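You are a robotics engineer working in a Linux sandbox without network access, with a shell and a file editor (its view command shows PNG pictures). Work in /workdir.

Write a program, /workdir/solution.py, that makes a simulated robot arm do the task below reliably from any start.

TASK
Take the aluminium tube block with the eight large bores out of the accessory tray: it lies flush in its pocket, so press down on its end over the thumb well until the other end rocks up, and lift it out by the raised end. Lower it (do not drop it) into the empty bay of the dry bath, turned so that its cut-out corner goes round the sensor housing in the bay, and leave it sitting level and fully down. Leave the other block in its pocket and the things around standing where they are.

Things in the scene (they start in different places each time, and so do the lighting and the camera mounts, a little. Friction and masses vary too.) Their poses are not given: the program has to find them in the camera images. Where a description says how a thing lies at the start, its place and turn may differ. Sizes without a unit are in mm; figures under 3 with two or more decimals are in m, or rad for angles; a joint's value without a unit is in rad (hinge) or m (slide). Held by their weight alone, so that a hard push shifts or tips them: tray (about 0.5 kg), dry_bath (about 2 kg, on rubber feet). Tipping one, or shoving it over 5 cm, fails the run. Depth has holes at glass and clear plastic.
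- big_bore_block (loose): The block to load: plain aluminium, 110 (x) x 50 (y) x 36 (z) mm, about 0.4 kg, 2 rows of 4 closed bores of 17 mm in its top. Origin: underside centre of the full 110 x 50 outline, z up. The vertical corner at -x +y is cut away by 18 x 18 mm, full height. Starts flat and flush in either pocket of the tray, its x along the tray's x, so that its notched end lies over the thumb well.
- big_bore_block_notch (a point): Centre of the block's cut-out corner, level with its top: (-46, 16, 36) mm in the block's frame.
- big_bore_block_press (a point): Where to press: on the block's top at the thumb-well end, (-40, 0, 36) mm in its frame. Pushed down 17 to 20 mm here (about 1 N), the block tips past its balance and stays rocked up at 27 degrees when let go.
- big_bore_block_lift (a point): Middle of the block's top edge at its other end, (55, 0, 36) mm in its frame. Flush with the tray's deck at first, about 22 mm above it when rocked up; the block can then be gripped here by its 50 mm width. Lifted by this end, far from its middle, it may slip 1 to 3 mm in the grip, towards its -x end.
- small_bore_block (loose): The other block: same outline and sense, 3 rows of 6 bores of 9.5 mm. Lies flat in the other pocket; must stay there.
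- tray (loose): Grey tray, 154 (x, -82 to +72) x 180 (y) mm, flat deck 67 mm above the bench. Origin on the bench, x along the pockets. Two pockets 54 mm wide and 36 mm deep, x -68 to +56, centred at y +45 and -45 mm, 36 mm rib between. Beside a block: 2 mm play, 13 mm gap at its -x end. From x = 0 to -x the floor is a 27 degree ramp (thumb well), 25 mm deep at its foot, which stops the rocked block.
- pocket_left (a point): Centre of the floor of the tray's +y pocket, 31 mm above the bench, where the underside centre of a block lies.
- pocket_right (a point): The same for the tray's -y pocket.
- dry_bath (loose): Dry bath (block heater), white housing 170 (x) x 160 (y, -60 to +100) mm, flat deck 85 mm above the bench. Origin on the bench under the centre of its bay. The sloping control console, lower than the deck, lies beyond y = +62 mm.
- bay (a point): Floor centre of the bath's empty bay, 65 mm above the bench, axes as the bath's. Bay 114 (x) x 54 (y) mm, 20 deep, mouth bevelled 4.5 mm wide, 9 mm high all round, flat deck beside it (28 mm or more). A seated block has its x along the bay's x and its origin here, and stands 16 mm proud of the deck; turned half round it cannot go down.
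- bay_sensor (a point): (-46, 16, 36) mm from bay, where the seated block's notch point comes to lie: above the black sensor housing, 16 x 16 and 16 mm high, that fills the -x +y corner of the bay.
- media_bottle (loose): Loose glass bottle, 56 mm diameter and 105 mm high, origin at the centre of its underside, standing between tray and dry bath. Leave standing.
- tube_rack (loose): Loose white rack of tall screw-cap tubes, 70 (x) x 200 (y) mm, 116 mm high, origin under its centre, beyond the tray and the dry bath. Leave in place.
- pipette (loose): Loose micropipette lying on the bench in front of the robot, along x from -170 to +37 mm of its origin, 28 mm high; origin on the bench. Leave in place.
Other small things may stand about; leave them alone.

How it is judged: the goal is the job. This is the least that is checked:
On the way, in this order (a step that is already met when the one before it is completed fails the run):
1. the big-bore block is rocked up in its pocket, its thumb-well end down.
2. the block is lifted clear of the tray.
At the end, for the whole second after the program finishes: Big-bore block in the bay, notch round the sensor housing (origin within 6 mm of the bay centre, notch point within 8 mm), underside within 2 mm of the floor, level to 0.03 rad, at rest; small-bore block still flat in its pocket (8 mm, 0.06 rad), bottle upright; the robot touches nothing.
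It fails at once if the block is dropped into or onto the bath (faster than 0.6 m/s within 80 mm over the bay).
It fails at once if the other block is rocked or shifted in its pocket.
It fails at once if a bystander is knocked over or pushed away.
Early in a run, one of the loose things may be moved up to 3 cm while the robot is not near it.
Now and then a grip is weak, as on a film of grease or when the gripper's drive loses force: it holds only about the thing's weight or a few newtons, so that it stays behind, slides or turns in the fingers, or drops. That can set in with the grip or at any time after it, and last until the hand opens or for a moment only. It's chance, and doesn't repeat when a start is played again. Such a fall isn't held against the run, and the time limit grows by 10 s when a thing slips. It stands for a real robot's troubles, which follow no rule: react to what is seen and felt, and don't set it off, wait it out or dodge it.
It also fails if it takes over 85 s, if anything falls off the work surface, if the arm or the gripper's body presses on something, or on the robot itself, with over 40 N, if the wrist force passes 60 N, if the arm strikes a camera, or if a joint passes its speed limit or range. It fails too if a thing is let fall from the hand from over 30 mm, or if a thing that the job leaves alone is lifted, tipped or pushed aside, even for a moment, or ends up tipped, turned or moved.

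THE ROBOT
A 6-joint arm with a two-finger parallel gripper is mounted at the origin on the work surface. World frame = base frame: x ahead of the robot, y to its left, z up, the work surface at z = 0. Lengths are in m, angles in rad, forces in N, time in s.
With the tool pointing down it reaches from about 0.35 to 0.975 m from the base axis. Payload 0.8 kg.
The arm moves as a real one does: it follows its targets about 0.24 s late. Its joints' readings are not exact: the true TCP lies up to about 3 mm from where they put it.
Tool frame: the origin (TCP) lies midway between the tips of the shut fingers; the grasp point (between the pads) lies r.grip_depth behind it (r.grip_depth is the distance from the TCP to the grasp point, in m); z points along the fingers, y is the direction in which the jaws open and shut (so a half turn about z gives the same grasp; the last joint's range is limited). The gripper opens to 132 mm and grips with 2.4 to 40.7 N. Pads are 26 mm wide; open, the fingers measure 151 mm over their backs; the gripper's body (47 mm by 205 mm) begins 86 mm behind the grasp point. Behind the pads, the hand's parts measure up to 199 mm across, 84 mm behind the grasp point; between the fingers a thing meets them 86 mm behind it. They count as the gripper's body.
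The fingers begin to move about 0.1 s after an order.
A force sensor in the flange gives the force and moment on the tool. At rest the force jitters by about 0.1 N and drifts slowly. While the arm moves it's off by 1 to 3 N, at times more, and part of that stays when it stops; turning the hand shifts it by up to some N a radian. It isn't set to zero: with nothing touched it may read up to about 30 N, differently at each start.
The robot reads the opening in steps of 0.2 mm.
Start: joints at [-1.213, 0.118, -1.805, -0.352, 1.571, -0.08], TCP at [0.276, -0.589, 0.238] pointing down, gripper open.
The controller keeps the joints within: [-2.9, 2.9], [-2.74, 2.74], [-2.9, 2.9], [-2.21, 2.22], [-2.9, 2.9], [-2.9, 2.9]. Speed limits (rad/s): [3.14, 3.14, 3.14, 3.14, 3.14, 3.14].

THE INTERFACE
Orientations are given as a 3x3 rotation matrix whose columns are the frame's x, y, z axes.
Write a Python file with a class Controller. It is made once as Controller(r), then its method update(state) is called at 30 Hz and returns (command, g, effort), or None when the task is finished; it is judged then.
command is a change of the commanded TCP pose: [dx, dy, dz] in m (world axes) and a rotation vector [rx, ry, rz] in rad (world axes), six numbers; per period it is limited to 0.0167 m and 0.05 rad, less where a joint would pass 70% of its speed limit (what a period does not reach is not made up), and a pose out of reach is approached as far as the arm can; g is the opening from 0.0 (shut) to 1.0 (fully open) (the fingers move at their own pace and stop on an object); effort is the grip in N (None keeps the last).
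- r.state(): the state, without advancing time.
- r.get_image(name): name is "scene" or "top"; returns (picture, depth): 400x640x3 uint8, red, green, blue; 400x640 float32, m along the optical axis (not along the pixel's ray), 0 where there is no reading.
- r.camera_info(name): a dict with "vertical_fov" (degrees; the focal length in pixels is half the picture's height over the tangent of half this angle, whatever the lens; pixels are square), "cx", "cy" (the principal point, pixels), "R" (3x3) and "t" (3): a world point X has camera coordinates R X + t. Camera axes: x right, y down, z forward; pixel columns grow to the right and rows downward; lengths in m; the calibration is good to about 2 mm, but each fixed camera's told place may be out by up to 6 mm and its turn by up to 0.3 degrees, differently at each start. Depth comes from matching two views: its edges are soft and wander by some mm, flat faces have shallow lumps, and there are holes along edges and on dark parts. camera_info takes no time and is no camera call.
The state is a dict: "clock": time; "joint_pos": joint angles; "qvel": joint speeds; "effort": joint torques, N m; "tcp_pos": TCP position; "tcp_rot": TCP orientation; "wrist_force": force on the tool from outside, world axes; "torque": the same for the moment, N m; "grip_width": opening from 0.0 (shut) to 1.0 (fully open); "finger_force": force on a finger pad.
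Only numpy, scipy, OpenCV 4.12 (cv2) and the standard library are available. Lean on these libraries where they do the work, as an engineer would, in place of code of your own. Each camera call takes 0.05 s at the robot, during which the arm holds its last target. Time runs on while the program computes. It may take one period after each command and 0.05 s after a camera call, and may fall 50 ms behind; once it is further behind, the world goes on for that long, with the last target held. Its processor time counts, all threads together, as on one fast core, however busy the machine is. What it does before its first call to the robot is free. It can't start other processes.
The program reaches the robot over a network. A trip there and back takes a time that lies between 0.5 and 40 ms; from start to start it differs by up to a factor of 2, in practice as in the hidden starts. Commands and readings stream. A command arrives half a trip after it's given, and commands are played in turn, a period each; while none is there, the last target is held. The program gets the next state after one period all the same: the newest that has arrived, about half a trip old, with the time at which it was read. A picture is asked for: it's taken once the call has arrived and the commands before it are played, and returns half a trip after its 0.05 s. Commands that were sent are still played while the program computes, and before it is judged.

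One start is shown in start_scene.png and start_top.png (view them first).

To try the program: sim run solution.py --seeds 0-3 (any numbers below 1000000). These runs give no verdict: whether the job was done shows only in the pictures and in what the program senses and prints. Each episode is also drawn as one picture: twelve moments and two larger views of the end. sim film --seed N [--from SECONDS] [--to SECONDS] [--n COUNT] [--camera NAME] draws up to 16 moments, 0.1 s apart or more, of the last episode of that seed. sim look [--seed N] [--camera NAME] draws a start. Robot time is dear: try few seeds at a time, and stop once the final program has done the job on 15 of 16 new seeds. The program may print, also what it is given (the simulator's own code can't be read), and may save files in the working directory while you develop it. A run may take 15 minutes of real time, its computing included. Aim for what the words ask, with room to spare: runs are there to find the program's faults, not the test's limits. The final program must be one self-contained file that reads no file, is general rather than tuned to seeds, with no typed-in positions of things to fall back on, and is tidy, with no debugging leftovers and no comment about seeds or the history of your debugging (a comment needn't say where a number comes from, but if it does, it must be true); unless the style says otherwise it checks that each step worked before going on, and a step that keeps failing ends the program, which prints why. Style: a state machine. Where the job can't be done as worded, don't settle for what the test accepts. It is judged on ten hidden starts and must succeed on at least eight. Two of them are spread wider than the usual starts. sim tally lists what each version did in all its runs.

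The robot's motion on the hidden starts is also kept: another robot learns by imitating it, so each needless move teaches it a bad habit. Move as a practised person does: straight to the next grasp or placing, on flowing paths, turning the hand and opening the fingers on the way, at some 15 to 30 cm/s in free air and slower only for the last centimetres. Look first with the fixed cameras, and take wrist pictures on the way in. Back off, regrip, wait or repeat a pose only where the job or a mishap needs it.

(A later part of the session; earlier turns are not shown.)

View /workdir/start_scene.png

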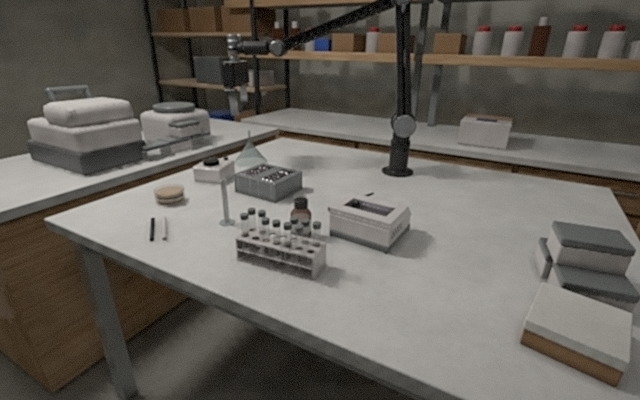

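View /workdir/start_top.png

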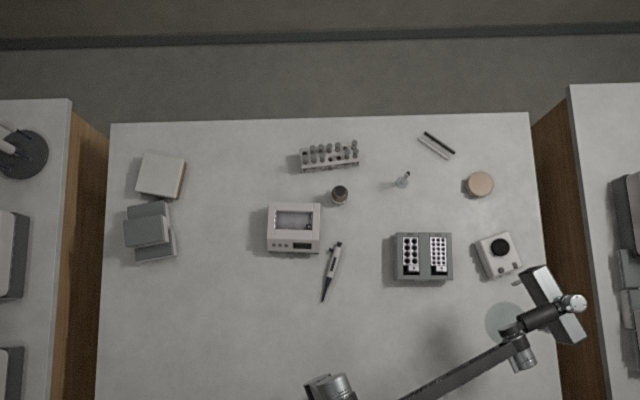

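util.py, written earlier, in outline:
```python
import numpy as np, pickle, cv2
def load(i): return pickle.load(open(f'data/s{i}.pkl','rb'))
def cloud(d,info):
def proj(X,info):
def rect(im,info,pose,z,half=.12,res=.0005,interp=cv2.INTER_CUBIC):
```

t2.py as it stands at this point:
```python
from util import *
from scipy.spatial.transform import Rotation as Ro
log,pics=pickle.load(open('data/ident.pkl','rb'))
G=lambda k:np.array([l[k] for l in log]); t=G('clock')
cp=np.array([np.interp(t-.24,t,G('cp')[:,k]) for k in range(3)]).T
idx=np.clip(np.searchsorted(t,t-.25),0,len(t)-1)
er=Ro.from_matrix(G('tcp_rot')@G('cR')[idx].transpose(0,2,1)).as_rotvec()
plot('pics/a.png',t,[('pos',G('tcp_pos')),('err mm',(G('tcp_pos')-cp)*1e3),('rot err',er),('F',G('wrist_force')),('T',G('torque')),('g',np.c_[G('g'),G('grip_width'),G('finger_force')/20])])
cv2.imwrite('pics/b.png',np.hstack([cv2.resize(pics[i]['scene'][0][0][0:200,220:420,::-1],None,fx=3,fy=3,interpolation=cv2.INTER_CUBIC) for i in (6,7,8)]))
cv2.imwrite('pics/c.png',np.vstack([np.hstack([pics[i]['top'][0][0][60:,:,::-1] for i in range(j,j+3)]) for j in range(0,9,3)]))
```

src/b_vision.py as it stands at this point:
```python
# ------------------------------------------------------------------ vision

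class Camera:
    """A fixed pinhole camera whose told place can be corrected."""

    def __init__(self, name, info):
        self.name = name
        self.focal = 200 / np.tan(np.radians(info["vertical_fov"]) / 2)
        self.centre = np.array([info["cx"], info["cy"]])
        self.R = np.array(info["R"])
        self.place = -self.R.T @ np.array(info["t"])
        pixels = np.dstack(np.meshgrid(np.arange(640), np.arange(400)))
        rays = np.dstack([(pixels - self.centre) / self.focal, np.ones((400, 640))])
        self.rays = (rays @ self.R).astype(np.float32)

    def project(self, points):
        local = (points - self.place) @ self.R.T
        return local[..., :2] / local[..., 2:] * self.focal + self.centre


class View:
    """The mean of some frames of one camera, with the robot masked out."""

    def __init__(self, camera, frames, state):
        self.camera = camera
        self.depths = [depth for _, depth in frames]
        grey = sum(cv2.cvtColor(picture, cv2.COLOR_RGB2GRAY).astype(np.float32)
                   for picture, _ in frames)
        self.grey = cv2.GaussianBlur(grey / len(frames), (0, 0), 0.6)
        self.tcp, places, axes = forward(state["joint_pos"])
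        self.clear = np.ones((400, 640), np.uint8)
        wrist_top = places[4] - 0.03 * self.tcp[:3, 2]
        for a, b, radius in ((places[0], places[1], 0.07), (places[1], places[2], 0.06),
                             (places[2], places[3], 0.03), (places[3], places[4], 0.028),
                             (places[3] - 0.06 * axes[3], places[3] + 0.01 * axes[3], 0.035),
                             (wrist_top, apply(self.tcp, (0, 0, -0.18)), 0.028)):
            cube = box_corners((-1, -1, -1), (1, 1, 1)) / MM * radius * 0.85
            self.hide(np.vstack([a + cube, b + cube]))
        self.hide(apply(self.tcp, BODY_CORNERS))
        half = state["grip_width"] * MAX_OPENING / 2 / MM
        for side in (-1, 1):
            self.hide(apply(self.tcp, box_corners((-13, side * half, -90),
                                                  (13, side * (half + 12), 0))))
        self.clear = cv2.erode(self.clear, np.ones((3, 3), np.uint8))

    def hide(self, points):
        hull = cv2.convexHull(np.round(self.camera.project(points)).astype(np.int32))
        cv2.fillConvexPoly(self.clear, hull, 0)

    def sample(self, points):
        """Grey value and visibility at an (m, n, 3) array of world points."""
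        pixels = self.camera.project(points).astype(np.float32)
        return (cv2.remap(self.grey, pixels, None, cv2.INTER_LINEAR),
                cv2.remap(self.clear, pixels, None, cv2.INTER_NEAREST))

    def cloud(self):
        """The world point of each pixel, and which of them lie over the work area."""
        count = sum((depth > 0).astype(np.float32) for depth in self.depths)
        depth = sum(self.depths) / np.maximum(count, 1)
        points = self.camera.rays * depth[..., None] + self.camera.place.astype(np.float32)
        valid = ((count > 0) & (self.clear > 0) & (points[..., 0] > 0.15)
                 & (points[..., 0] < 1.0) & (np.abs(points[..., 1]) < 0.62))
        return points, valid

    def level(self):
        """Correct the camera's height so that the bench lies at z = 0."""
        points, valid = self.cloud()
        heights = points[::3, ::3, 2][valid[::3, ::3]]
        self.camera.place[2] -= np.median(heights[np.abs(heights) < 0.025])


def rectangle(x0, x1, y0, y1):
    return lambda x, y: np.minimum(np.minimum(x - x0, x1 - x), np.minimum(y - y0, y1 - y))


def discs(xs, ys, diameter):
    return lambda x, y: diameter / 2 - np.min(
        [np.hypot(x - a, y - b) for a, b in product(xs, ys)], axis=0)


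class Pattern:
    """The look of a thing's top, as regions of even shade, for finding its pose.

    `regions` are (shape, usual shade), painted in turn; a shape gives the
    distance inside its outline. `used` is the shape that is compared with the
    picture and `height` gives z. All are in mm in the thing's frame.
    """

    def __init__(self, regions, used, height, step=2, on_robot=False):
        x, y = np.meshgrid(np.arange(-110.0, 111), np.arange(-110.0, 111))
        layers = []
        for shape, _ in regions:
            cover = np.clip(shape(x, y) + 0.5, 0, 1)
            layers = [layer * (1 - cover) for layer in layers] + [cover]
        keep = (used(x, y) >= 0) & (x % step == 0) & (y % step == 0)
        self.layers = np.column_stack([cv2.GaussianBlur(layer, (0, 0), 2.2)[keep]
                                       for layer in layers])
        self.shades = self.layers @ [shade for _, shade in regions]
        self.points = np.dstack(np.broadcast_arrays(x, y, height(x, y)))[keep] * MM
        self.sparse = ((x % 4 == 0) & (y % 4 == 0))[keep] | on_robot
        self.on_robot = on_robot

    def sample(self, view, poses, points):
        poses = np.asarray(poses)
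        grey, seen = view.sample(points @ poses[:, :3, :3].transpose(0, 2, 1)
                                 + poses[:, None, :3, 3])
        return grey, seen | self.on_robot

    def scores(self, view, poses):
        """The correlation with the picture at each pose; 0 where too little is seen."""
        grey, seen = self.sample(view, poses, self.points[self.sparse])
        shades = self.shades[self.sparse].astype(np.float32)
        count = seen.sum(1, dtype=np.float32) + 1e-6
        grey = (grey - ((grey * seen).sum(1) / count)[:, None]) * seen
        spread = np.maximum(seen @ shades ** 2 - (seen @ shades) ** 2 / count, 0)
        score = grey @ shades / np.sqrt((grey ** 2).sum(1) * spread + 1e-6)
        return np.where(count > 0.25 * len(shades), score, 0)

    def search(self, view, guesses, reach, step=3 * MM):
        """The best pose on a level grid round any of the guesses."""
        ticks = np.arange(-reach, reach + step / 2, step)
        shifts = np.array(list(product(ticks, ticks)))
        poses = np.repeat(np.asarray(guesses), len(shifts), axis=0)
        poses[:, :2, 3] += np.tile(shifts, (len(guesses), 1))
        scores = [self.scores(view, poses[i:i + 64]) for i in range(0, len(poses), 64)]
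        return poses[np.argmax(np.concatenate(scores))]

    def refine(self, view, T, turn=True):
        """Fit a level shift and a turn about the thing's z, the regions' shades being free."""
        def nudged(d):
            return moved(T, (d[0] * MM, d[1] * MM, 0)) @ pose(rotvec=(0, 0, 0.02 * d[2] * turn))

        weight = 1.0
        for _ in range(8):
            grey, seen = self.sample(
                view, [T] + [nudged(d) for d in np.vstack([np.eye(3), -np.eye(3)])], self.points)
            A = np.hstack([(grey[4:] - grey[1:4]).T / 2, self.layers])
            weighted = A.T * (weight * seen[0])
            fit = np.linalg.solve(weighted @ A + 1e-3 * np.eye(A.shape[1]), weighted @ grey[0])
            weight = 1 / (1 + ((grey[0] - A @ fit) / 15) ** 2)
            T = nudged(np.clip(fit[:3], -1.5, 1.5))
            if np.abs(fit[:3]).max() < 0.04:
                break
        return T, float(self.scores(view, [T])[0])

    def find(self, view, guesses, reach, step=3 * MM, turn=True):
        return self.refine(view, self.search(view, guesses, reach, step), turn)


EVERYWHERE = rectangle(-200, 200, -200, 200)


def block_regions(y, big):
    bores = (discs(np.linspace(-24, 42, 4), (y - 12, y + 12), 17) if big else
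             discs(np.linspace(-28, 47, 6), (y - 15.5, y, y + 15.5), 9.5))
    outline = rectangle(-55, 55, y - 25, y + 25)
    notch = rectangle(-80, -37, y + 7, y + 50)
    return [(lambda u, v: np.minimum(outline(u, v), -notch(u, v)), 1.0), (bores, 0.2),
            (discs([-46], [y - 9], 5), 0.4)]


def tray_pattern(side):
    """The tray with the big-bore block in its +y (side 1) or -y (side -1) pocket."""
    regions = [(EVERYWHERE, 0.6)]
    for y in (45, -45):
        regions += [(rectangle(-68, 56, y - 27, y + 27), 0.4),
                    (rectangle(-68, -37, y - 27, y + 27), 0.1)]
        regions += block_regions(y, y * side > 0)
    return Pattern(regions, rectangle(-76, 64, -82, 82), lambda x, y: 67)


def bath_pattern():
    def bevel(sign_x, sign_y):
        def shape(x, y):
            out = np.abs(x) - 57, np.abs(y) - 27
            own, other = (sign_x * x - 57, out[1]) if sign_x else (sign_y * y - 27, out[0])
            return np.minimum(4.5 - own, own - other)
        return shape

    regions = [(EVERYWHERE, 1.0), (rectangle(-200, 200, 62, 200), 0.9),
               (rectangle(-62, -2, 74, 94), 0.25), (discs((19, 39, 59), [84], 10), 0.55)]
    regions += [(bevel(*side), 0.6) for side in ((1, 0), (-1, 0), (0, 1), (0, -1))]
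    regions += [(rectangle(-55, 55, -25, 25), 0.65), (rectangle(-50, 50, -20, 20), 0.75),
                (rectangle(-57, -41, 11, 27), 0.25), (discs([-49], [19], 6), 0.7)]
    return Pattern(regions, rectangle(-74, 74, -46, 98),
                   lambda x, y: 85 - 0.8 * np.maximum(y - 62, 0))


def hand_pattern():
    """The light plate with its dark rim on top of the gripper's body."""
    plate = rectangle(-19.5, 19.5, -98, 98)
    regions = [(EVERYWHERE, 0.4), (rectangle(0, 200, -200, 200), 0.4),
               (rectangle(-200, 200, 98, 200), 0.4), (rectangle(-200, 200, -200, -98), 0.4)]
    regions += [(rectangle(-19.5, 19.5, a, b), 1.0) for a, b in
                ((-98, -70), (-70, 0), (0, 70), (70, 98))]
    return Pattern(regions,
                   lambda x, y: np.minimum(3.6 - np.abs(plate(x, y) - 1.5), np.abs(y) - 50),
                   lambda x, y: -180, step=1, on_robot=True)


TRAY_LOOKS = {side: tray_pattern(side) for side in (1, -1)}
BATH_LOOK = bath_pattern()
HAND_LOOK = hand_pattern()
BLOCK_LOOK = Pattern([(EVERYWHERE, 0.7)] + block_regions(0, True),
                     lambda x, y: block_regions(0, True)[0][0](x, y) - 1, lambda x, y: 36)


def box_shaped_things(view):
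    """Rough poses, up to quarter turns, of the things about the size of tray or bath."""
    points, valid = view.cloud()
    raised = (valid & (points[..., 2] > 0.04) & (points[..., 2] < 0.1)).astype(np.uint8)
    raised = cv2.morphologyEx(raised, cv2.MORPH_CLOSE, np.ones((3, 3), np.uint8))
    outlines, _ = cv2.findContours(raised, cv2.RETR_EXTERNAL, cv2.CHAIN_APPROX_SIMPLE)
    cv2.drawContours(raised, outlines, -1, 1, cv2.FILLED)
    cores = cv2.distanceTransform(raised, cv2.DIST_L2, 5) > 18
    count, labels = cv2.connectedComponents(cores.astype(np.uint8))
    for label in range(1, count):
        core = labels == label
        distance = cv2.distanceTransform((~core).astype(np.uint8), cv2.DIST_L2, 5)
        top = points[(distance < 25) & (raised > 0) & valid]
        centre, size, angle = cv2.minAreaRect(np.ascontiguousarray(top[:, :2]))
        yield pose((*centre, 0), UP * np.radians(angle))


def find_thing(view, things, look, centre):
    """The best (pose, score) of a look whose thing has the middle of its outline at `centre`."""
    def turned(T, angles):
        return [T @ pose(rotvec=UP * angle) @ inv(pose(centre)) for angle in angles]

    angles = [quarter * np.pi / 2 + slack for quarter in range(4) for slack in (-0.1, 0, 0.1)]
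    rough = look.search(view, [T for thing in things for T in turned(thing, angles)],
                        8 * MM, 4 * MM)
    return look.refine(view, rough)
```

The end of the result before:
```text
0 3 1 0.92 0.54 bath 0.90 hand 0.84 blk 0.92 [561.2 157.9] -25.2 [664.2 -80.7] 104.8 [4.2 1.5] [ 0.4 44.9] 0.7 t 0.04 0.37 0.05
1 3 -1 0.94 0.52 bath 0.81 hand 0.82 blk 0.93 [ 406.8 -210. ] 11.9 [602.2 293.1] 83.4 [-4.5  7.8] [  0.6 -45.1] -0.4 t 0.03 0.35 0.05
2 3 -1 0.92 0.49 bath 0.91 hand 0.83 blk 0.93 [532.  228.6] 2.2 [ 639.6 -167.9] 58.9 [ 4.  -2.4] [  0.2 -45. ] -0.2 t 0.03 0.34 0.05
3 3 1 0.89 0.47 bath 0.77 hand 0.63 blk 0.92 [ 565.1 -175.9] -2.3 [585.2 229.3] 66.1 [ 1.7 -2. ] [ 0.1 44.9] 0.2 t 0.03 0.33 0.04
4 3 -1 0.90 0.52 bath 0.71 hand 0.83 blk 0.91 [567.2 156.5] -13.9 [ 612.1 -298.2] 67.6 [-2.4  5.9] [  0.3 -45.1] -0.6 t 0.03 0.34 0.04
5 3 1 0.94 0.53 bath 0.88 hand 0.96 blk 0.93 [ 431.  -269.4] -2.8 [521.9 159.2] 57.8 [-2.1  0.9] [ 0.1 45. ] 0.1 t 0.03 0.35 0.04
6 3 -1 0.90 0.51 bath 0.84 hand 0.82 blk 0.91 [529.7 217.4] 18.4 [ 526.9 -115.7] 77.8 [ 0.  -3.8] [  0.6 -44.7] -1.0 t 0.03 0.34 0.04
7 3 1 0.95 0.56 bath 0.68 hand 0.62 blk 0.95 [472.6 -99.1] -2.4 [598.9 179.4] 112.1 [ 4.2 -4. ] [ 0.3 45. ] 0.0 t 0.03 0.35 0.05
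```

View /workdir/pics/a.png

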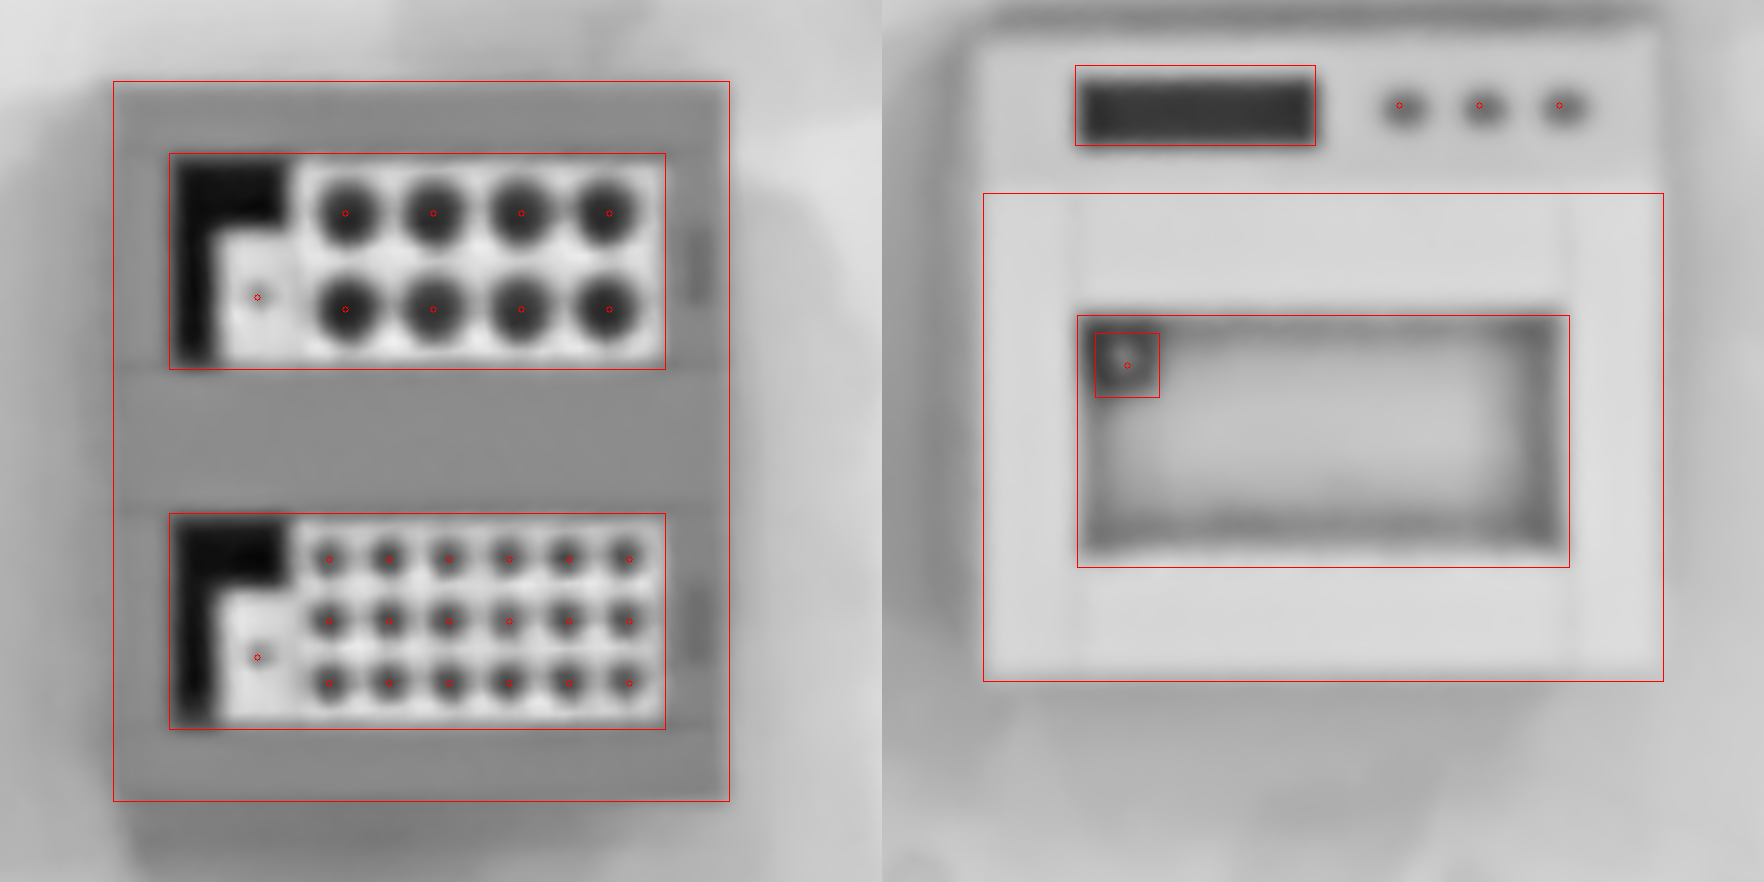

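```bash
cd /workdir; sed -i 's/np.linspace(-24, 42, 4)/np.linspace(-23, 41, 4)/; s/rectangle(-62, -2, 74, 94), 0.25), (discs((19, 39, 59), \[84\], 10)/rectangle(-61.5, -1, 72, 90), 0.25), (discs((20, 40, 60), [82], 10)/; s/rectangle(-57, -41, 11, 27), 0.25), (discs(\[-49\], \[19\], 6)/rectangle(-58, -41, 11, 28), 0.25), (discs([-49], [20], 6)/' src/b_vision.py
cat > src/c_motion.py <<'E'
# ------------------------------------------------------------------ motion

def coordinates(T):
    """Position, yaw, roll and pitch of a hand pose, the yaw within the last joint's turn."""
    yaw, roll, pitch = Rotation.from_matrix((T @ DOWN)[:3, :3]).as_euler("ZXY")
    wrist = apply(T, (0, 0, -0.23))
    bearing = np.arctan2(wrist[1], wrist[0]) - 0.1
    return np.r_[T[:3, 3], bearing + (yaw - bearing + np.pi) % (2 * np.pi) - np.pi, roll, pitch]


def hand_poses(rows):
    poses = np.tile(np.eye(4), (len(rows), 1, 1))
    poses[:, :3, :3] = Rotation.from_euler("ZXY", rows[:, 3:]).as_matrix() @ DOWN[:3, :3]
    poses[:, :3, 3] = rows[:, :3]
    return poses


def trajectory(corners, speed, creep=0.0, creep_speed=0.015, acceleration=0.6):
    """A pose per period along a curve that rounds the corners; its last `creep` m are slow."""
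    rows = np.array([coordinates(T) for T in corners])
    degree = min(2, len(rows) - 1)
    knots = np.r_[[0] * degree, np.linspace(0, 1, len(rows) - degree + 1), [1] * degree]
    curve = BSpline(knots, rows, degree)(np.linspace(0, 1, 400))
    steps = np.diff(curve, axis=0)
    steps = np.maximum(norm(steps[:, :3], axis=1), 0.22 * norm(steps[:, 3:], axis=1)) + 1e-9
    done = np.cumsum(steps) - steps / 2
    left = steps.sum() - done
    braking = 2 * acceleration * np.maximum(left - creep, 0) + (creep > 0) * creep_speed ** 2
    speeds = np.minimum(speed, np.sqrt(np.minimum(2 * acceleration * done, braking)))
    times = np.r_[0, np.cumsum(steps / speeds)]
    ticks = np.arange(DT, times[-1] + DT, DT)
    return hand_poses(np.column_stack([np.interp(ticks, times, c) for c in curve.T]))


class Arm:
    """The commanded pose, the latest readings, and moves that yield once a period."""

    def __init__(self, state):
        self.forces = deque(maxlen=8)
        self.read(state)
        nominal = np.abs(state["joint_pos"] - START_JOINTS).max() < 0.03
        self.target = forward(START_JOINTS if nominal else state["joint_pos"])[0]
        self.sent = self.target
        self.opening, self.effort = MAX_OPENING, 20.0

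    def read(self, state):
        self.state = state
        self.tcp = pose(state["tcp_pos"])
        self.tcp[:3, :3] = state["tcp_rot"]
        self.width = state["grip_width"] * MAX_OPENING
        self.forces.append(np.r_[state["wrist_force"], state["torque"]])

    def command(self):
        """The step from the last commanded pose towards the target."""
        shift = self.target[:3, 3] - self.sent[:3, 3]
        turn = turn_between(self.sent, self.target)
        share = 1 / max(1, norm(shift) / 0.015, norm(turn) / 0.048)
        place = self.sent[:3, 3] + share * shift
        self.sent = pose(rotvec=share * turn) @ self.sent
        self.sent[:3, 3] = place
        return share * np.r_[shift, turn], self.opening / MAX_OPENING, self.effort

    def wrench(self, periods=8):
        return np.mean(list(self.forces)[-periods:], axis=0)

    def speed(self):
        T, places, axes = forward(self.state["joint_pos"])
        return norm(self.state["qvel"] @ np.cross(axes, T[:3, 3] - places))

    def move(self, corners, speed=0.28, until=None, **timing):
        """Follow a path from the present target; True if `until` ended it early."""
        for T in trajectory([self.target] + corners, speed, **timing):
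            if until and until():
                return True
            self.target = T
            yield
        return False

    def wait(self, seconds, until=None):
        for _ in range(round(seconds / DT)):
            if until and until():
                return True
            yield
        return False

    def arrive(self, within=3 * MM):
        yield from self.wait(1.0, lambda: norm((self.target - self.tcp)[:3, 3]) < within
                             and self.speed() < 0.025)

    def touch(self, corners, force, speed, creep, meanwhile=None, **timing):
        """Follow a path until something pushes back; True if so, the arm resting there."""
        free = self.wrench()

        def felt():
            if meanwhile:
                meanwhile()
            push = (self.wrench(2) - free)[:3]
            return max(push[2], 0.6 * norm(push[:2])) > force + 20 * self.speed()

        touched = ((yield from self.move(corners, speed, felt, creep=creep, **timing))
                   or (yield from self.wait(0.4, felt)))
        if touched:
            self.target = moved(self.target, (self.tcp - self.target)[:3, 3])
        return touched

    def grip(self, opening, effort):
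        """Order the fingers and wait until they stand still."""
        self.opening, self.effort = opening, effort
        yield from self.wait(0.2)
        widths = deque(maxlen=4)
        for _ in range(45):
            widths.append(self.width)
            if len(widths) == 4 and np.ptp(widths) < 0.3 * MM:
                break
            yield


E
cat > src/d_task.py <<'E'
class Controller:
    def __init__(self, r):
        self.r = r
        self.arm = Arm(r.state())
        self.top, self.scene = (Camera(n, r.camera_info(n)) for n in ("top", "scene"))
        self.step = self.survey()

    def update(self, state):
        self.arm.read(state)
        while self.step:
            try:
                next(self.step)
                return self.arm.command()
            except StopIteration as end:
                self.step = end.value and end.value()
                print('%.2f'%state['clock'], end.value and end.value.__name__)
        return None

    def look(self, camera, count=1):
        frames = [self.r.get_image(camera.name) for _ in range(count)]
        return View(camera, frames, self.r.state())

    def at_pocket(self, x, height):
        return self.tray @ pose((x * MM, self.side * POCKET_Y, TRAY_DECK + height * MM)) @ DOWN

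    def sight_hand(self, view, reach):
        seen, score = HAND_LOOK.find(view, [view.tcp], reach, 2 * MM, turn=False)
        error = (seen - view.tcp)[:3, 3]
        print('hand', error * 1e3, score)
        self.top.place -= error
        return -error

    def survey(self):
        view = self.look(self.top, 2)
        view.level()
        self.look(self.scene).level()
        self.sight_hand(view, 16 * MM)
        things = list(box_shaped_things(view))
        fits = {side: find_thing(view, things, look, (-5 * MM, 0, 0)) for side, look in TRAY_LOOKS.items()}
        self.side = max(fits, key=lambda side: fits[side][1])
        self.tray = fits[self.side][0]
        self.bath, score = find_thing(view, things, BATH_LOOK, (0, 20 * MM, 0))
        print(self.side, fits[self.side][1], score, self.tray[:2,3], yaw_of(self.tray), self.bath[:2,3], yaw_of(self.bath))
        yield
        return self.approach

    def approach(self):
        arm = self.arm
        arm.opening = 0.0
        above = self.at_pocket(-18, 130)
        near = moved(above, 0.4 * (arm.target - above)[:3, 3])
        yield from arm.move([above, self.at_pocket(-18, 22)])
        yield from arm.arrive(4*MM)
        view = self.look(self.top)
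        shift = self.sight_hand(view, 8 * MM)
        old = moved(self.tray, shift)
        self.tray, score = TRAY_LOOKS[self.side].find(view, [old], 33 * MM)
        print('tray', (self.tray - old)[:2, 3] * 1e3, turn_between(old,self.tray)[2], score)
        old = moved(self.bath, shift)
        self.bath, score = BATH_LOOK.find(view, [old], 32 * MM, 4*MM)
        print('bath', (self.bath - old)[:2, 3] * 1e3, turn_between(old,self.bath)[2], score)
        return self.press

    def press(self):
        arm = self.arm
        path = [self.at_pocket(*p) for p in ((-20, 7), (-33, 0), (-43, -6.3), (-50, -14), (-50, -21))]
        t = yield from arm.touch(path, 3.0, 0.04, 12 * MM)
        print('press', t, (inv(self.at_pocket(0, 0) @ DOWN) @ arm.tcp)[:3, 3] * 1e3)
        return self.grasp

    def grasp(self):
        arm = self.arm
        def open_when_out():
            if arm.tcp[2, 3] > TRAY_DECK - 2 * MM:
                arm.opening = 68 * MM
        yield from arm.move([self.at_pocket(*p) for p in ((-44, 22), (10, 30), (10, 14))], 0.15, open_when_out, creep=0.1*MM, creep_speed=0.05)
        t = yield from arm.touch([self.at_pocket(10, -7)], 2.5, 0.05, 12 * MM, acceleration=3)
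        print('deck', t, (inv(self.at_pocket(0, 0) @ DOWN) @ arm.tcp)[:3, 3] * 1e3)
        self.dz = arm.tcp[2, 3] - TRAY_DECK
        arm.target = moved(self.at_pocket(10, 1.2), UP * self.dz)
        yield from arm.grip(0, 40.7)
        print('width', arm.width, (inv(self.at_pocket(0, 0) @ DOWN) @ arm.tcp)[:3, 3] * 1e3)
        self.block = self.tray @ pose((0, self.side * POCKET_Y, POCKET_FLOOR + self.dz), (0, -ROCK, 0))
        self.hold = inv(self.block) @ arm.target
        return self.carry

    def at_bay(self, height):
        return self.bath @ pose((0, 0, BAY_FLOOR + height * MM)) @ self.hold

    def carry(self):
        arm = self.arm
        out = moved(arm.target, self.tray[:3, 0] * 0.012 + UP * 0.07)
        lost = yield from arm.move([out, moved(out, UP * 0.07), self.at_bay(105), self.at_bay(36)], 0.25, lambda: arm.width < 0.04)
        yield from arm.arrive()
        view = self.look(self.top)
        self.look(self.scene)
        if lost:
            print('LOST')
            yield from arm.move([moved(arm.target,UP*.1), pose((.35,-.45,.3))@DOWN])
            yield from arm.arrive()
            self.look(self.top,2); self.look(self.scene,2)
            return None
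        guess = view.tcp @ inv(self.hold)
        block, score = BLOCK_LOOK.find(view, [guess], 9 * MM)
        print('block', (inv(guess) @ block)[:3, 3] * 1e3, turn_between(guess, block)[2], score)
        self.hold = inv(block) @ view.tcp
        view.hide(apply(block, BLOCK_CORNERS))
        bath, score = BATH_LOOK.refine(view, self.bath)
        print('bath', (inv(self.bath) @ bath)[:2, 3] * 1e3, turn_between(self.bath,bath)[2], score)
        return self.lower

    def lower(self):
        arm = self.arm
        t = yield from arm.touch([self.at_bay(27), self.at_bay(16), self.at_bay(-8)], 6.0, 0.04, 14 * MM)
        print('down', t, (inv(self.bath) @ arm.tcp @ inv(self.hold))[:3, 3] * 1e3)
        self.look(self.top); self.look(self.scene)
        yield from arm.grip(66 * MM, 20)
        yield from arm.move([arm.target @ pose((0, 0, -0.07))])
        yield from arm.arrive(5 * MM)
        view = self.look(self.top); self.look(self.scene)
        guess = self.bath @ pose(UP * BAY_FLOOR)
        block, score = BLOCK_LOOK.find(view, [guess], 9 * MM)
        print('final', (inv(guess) @ block)[:3, 3] * 1e3, turn_between(guess, block)[2], score)
        return None
E
cat > src/z_log.py <<'E'


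import pickle as _pk
np.set_printoptions(precision=3, suppress=True)
class _R:
    def __init__(s, r): s.r = r; s.pics = []; s.grip_depth = r.grip_depth; s.state = r.state; s.camera_info = r.camera_info
    def get_image(s, n):
        f = s.r.get_image(n); s.pics.append(dict(name=n, frame=f, state=s.r.state(), mem={k: (v.copy() if hasattr(v,'copy') else v) for k, v in vars(s.c).items() if k in ('tray','bath','hold','block','side')}, place={c.name: c.place.copy() for c in (s.c.top, s.c.scene)})); return f
_Base = Controller
class Controller(_Base):
    def __init__(s, r):
        s._r = _R(r); s._r.c = s; s._log = []; super().__init__(s._r)
    def _tweak(s, st, out): return out
    def update(s, st):
        try: out = super().update(st)
        except Exception:
            import traceback; print(traceback.format_exc()); out = None
        if out is not None:
            out = s._tweak(st, out)
            s._log.append(dict(st, sent=s.arm.sent, g=out[1], step=s.step.__name__))
        if out is None or (len(s._log) % 2400 == 0):
            key = '%d' % abs(s._r.camera_info('top')['t'][0] * 1e6)
            _pk.dump(dict(log=s._log, pics=s._r.pics[:34], info={n: s._r.camera_info(n) for n in ('top', 'scene')}), open('data/r%s.pkl' % key, 'wb')); print('log', key)
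        return out
E
cat > mk.sh <<'E'
cd /workdir; cat src/[a-e]_*.py > solution.py; cat solution.py src/z_log.py > dev.py
E
cat > pl.py <<'E'
import sys; from util import *
d=pickle.load(open('data/r%s.pkl'%sys.argv[1],'rb')); log=d['log']
if len(sys.argv)>2: log=[l for l in log if float(sys.argv[2])<l['clock']<float(sys.argv[3])]
G=lambda k:np.array([l[k] for l in log]); t=G('clock'); R=G('tcp_rot')
F=G('wrist_force');T=np.einsum('nji,nj->ni',R,G('torque'))
cp=np.array([np.interp(t-.28,t,G('sent')[:,k,3]) for k in range(3)]).T
plot('pics/a.png',t,[('z',np.c_[G('tcp_pos')[:,2],G('sent')[:,2,3]]*1e3),('err',(G('tcp_pos')-cp)*1e3),('F',F-F[:8].mean(0)),('T tool',T-T[:8].mean(0)),('g',np.c_[G('grip_width')*132,G('finger_force')])],W=1300,H=180)
E
sh mk.sh; sim run dev.py --seeds 0-1
```

```text
seed 0: ran (16.34 s, 0.34 s of it while the program computed)
  peaks (forces smoothed over 0.04 s; joint_speed as a share of its limit): {'wrist_N': 9.58, 'joint_speed': 0.44}
  printed:
    hand [4.279 0.187 0.   ] 0.8369433283805847
    1 0.9292107820510864 0.9356852173805237 [0.557 0.158] -0.4392925082454274 [ 0.659 -0.082] 1.8290660415959716
    0.49 approach
    hand [-1.286  1.79   0.   ] 0.42666491866111755
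    tray [-0.335  0.296] 0.0006316135649529203 0.8042376041412354
    bath [  2.494 -16.812] -0.0032718139955105487 0.8915199041366577
    4.39 press
    press True [-48.4     0.588 -12.875]
    6.28 grasp
    deck True [10.033  3.569  1.845]
    width 0.04953241650294695 [12.474  1.055  1.784]
    8.25 carry
    block [-1.668 -0.388  0.012] 0.02139973706832942 0.8704326748847961
    bath [-1.112 -0.874] -0.0042330892778340914 0.8586405515670776
    11.65 lower
    down True [-0.243 -0.941 65.877]
    final [ 0.071 -0.189  0.   ] 0.013412559838479996 0.8357979655265808
    14.90 None
    log 8919
seed 1: ran (15.02 s, 0.31 s of it while the program computed)
  peaks (forces smoothed over 0.04 s; joint_speed as a share of its limit): {'wrist_N': 15.62, 'joint_speed': 0.21}
  printed:
    hand [-4.365  6.486  0.   ] 0.8132866024971008
    -1 0.9415525197982788 0.8598049283027649 [ 0.411 -0.217] 0.20749726108892083 [0.605 0.286] 1.4555655461712709
    0.49 approach
    hand [-2.219  3.872  0.   ] 0.8727228045463562
    tray [-0.437  0.185] -0.005494184300356559 0.8648275136947632
    bath [ 22.942 -10.106] -0.00021373590298029243 0.8631709218025208
    2.73 press
    press True [-48.583  -0.335 -13.869]
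    4.68 grasp
    deck True [13.074 -2.791  1.736]
    width 0.04953241650294695 [13.836 -0.945  2.095]
    6.78 carry
    block [-5.969  2.047  0.009] 0.022858921035574284 0.8244695663452148
    bath [-0.272  0.089] -0.0005664082492613872 0.6685296297073364
    10.65 lower
    down True [ 0.24  -2.362 79.608]
    final [-2.76   1.826  0.   ] 0.0012818896109854498 0.8423275947570801
    13.54 None
    log 23842
seed 0 drawn, picture: /workdir/pics/film_11_0.png
seed 1 drawn, picture: /workdir/pics/film_11_1.png
2 run
```

View /workdir/pics/film_11_1.png

```bash
cd /workdir; python3 pl.py 8919; cp pics/a.png pics/b.png; python3 pl.py 23842
cat > im.py <<'E'
import sys; from util import *
rows=[]
for key in sys.argv[1:]:
    key,_,sel=key.partition(':')
    d=pickle.load(open('data/r%s.pkl'%key,'rb')); o=[]
    for i,p in list(enumerate(d['pics']))[eval('np.s_[%s]'%(sel or '3:'))]:
        u,v=proj(p['state']['tcp_pos']*[1,1,0]+[0,0,.12],d['info'][p['name']]); im=cv2.getRectSubPix(p['frame'][0],(100,100),(int(u)+.5,int(v)+.5))
        im=cv2.resize(im[...,::-1],(380,380),interpolation=cv2.INTER_CUBIC); cv2.putText(im,'%d t=%.1f'%(i,p['state']['clock']),(4,14),0,.5,(0,0,255)); rows.append(im)
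while len(rows)%4: rows.append(rows[0]*0)
cv2.imwrite('pics/c.png',np.clip(np.vstack([np.hstack(rows[i:i+4]) for i in range(0,len(rows),4)])*1.3,0,255).astype(np.uint8))
E
python3 im.py 8919 23842
```

View /workdir/pics/a.png

View /workdir/pics/c.png

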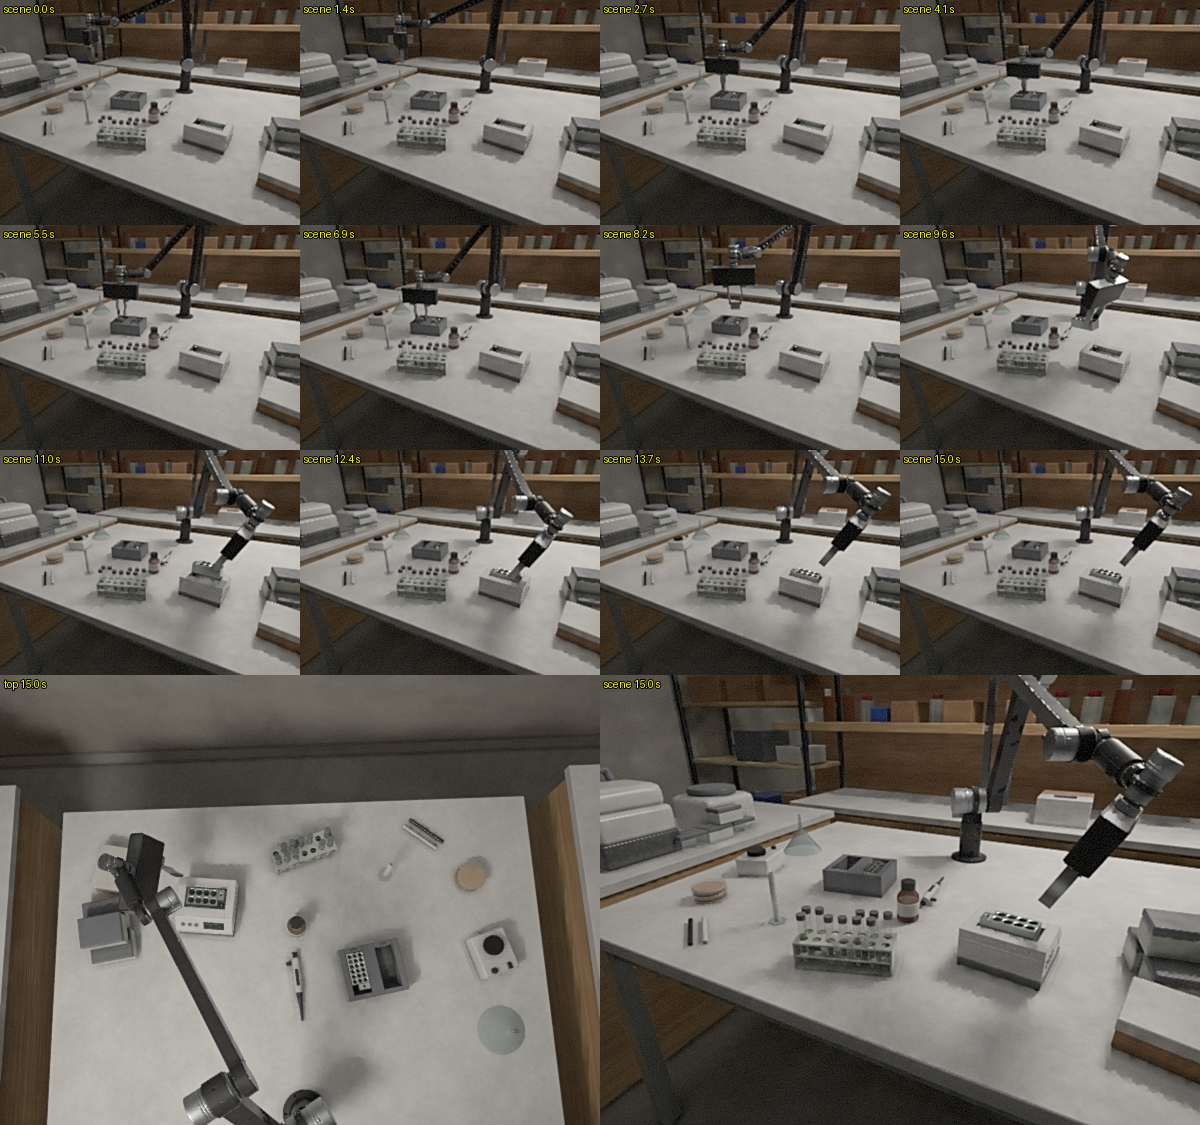

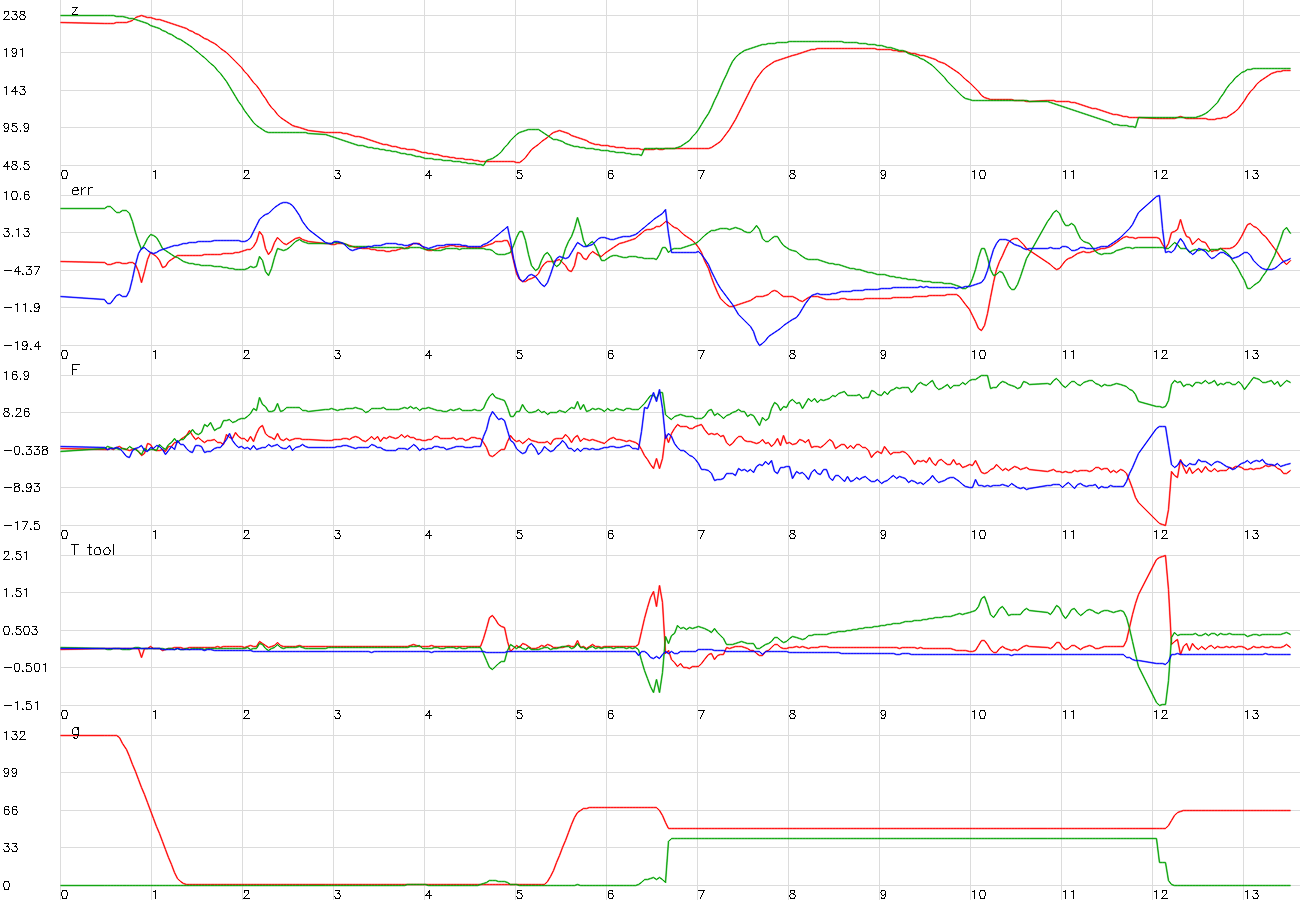

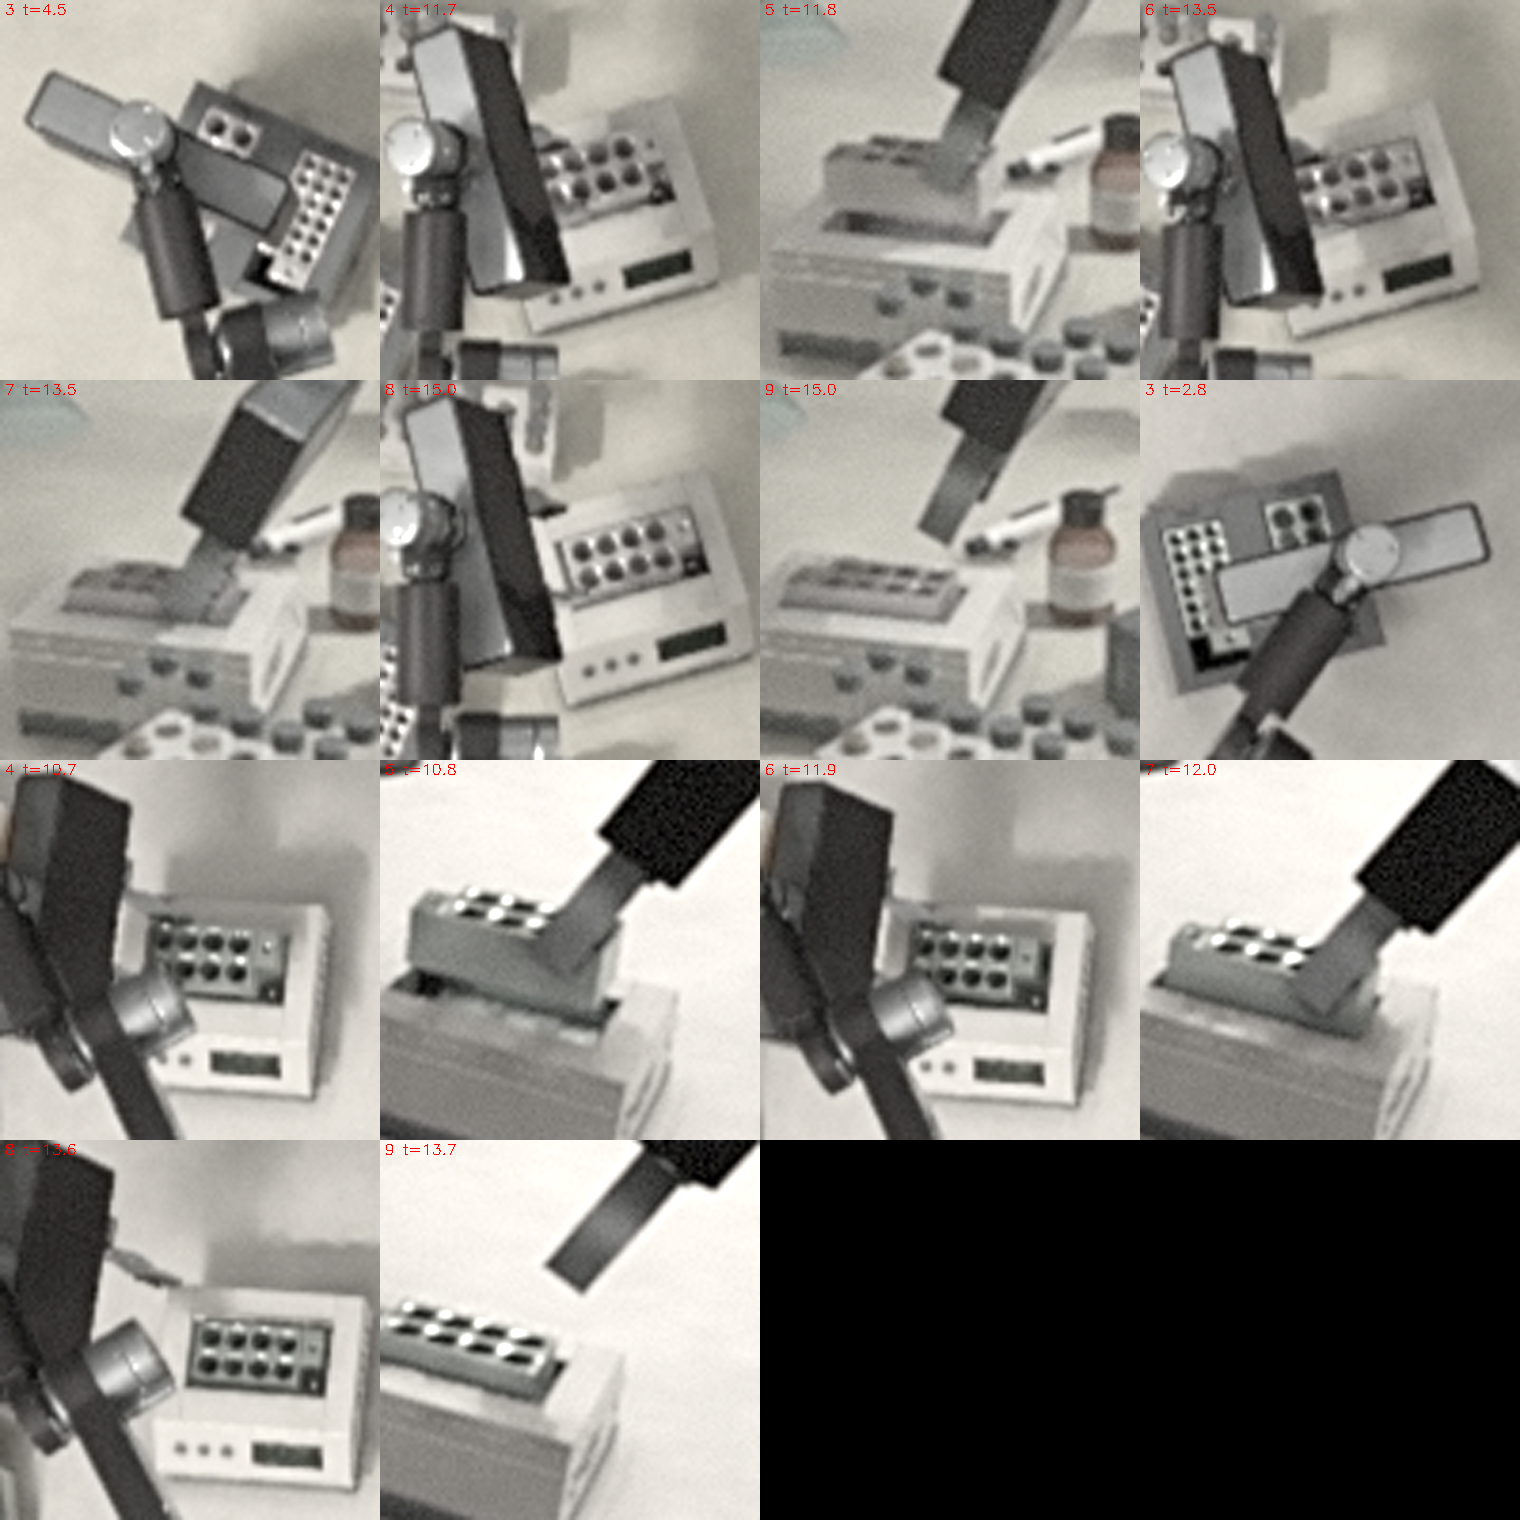

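```bash
cd /workdir; cat > t8.py <<'E'
import os; os.environ['OPENBLAS_NUM_THREADS']='1'
import util,time,pickle
from solution import *
np.set_printoptions(precision=2,suppress=True,linewidth=160)
def wells(side):
    regions = [(EVERYWHERE, 0.6)]
    for y in (45, -45):
        regions += [(rectangle(-68, 56, y - 27, y + 27), 0.4),(rectangle(-68, -37, y - 27, y + 27), 0.1)]+block_regions(y, y * side > 0)
    return Pattern(regions, rectangle(-76, -34, -82, 82), lambda x, y: 67)
W={s:wells(s) for s in (1,-1)}
regs=[(EVERYWHERE, 1.0),(rectangle(-61.5, -1, 72, 90), 0.25), (discs((20, 40, 60), [82], 10), 0.55)]
CON=Pattern(regs,rectangle(-74,74,66,96),lambda x, y: 85 - 0.8 * np.maximum(y - 62, 0))
X=[];Y=[];o=[]
for i in range(8):
    d=util.load(i);c=Camera('top',d['top_info']);v=View(c,d['top'],d['state']);v.level()
    th=list(box_shaped_things(v))
    r={s:find_thing(v,th,TRAY_LOOKS[s],(-.005,0,0)) for s in (1,-1)};s=max(r,key=lambda s:r[s][1]);T=r[s][0]
    T2,_=W[s].refine(v,T,False);K,sk=BLOCK_LOOK.refine(v,T@pose((0,s*.045,.031)))
    e=(inv(T2@pose((0,s*.045,.031)))@K)[:2,3]*1e3; dr=apply(inv(K),c.place);dr=dr[:2]/dr[2]
    B,sb=find_thing(v,th,BATH_LOOK,(0,.02,0));B2,_=CON.refine(v,B);db=apply(inv(B),c.place)
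    print(i,(inv(T2)@T)[:2,3]*1e3,e,dr,'| bath %.2f'%sb,apply(inv(B)@B2,(0,.08,0))[:2]*1e3-[0,80],'%.2f'%np.degrees(yaw_of(inv(B)@B2)),db[:2]/db[2])
    X+=[[dr[0],1,0],[dr[1],0,1]];Y+=list(e)
    v.grey=np.mean([f[0] for f in d['top']],(0,3)).astype(np.float32)
    x,y=np.meshgrid(np.arange(-100,100,.5),np.arange(80,-80,-.5));g=v.sample(apply(B,np.dstack([x,y,85+0*x])*MM))[0]
    im=cv2.cvtColor(np.clip(g/np.percentile(g,90)*300-80,0,255).astype(np.uint8),cv2.COLOR_GRAY2BGR);P=lambda x,y:(int((x+100)*2),int((80-y)*2))
    for x0,x1,y0,y1 in [(-85,85,-60,62),(-61.5,61.5,-31.5,31.5)]: cv2.rectangle(im,P(x0,y0),P(x1,y1),(0,0,255))
    o.append(im)
print(np.linalg.lstsq(X,Y,rcond=None)[:2])
cv2.imwrite('pics/a.png',np.vstack([np.hstack(o[:4]),np.hstack(o[4:])]))
E
python3 t8.py
```

View /workdir/pics/a.png

```text
0 [0.44 0.39] [0.9  0.29] [-0.1  -0.19] | bath 0.94 [ 0.59 -0.15] 0.46 [0.1 0.2]
1 [-0.41 -0.59] [ 0.2  -0.68] [-0.05  0.17] | bath 0.86 [0.27 0.14] -0.05 [-0.19  0.17]
2 [0.17 0.  ] [ 0.4  -0.06] [-0.15 -0.09] | bath 0.95 [ 0.33 -0.05] 0.23 [-0.01  0.23]
3 [-0.04  0.01] [-0.03 -0.16] [-0.16  0.07] | bath 0.80 [ 1.11 -0.68] 0.30 [-0.19  0.1 ]
4 [ 0.03 -0.09] [ 0.32 -0.16] [-0.14 -0.11] | bath 0.78 [ 0.07 -0.82] -0.45 [0.08 0.24]
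5 [-0.21 -0.16] [-0.13 -0.22] [-0.09  0.14] | bath 0.94 [ 0.45 -0.23] 0.25 [-0.15  0.07]
6 [ 0.92 -0.77] [ 1.54 -0.49] [-0.16 -0.07] | bath 0.90 [0.41 0.05] 0.35 [0.03 0.13]
7 [0.5  0.05] [0.84 0.03] [-0.12  0.02] | bath 0.70 [ 0.97 -0.75] 0.17 [-0.03  0.22]
(array([-1.7,  0.3, -0.2]), array([2.43]))
```

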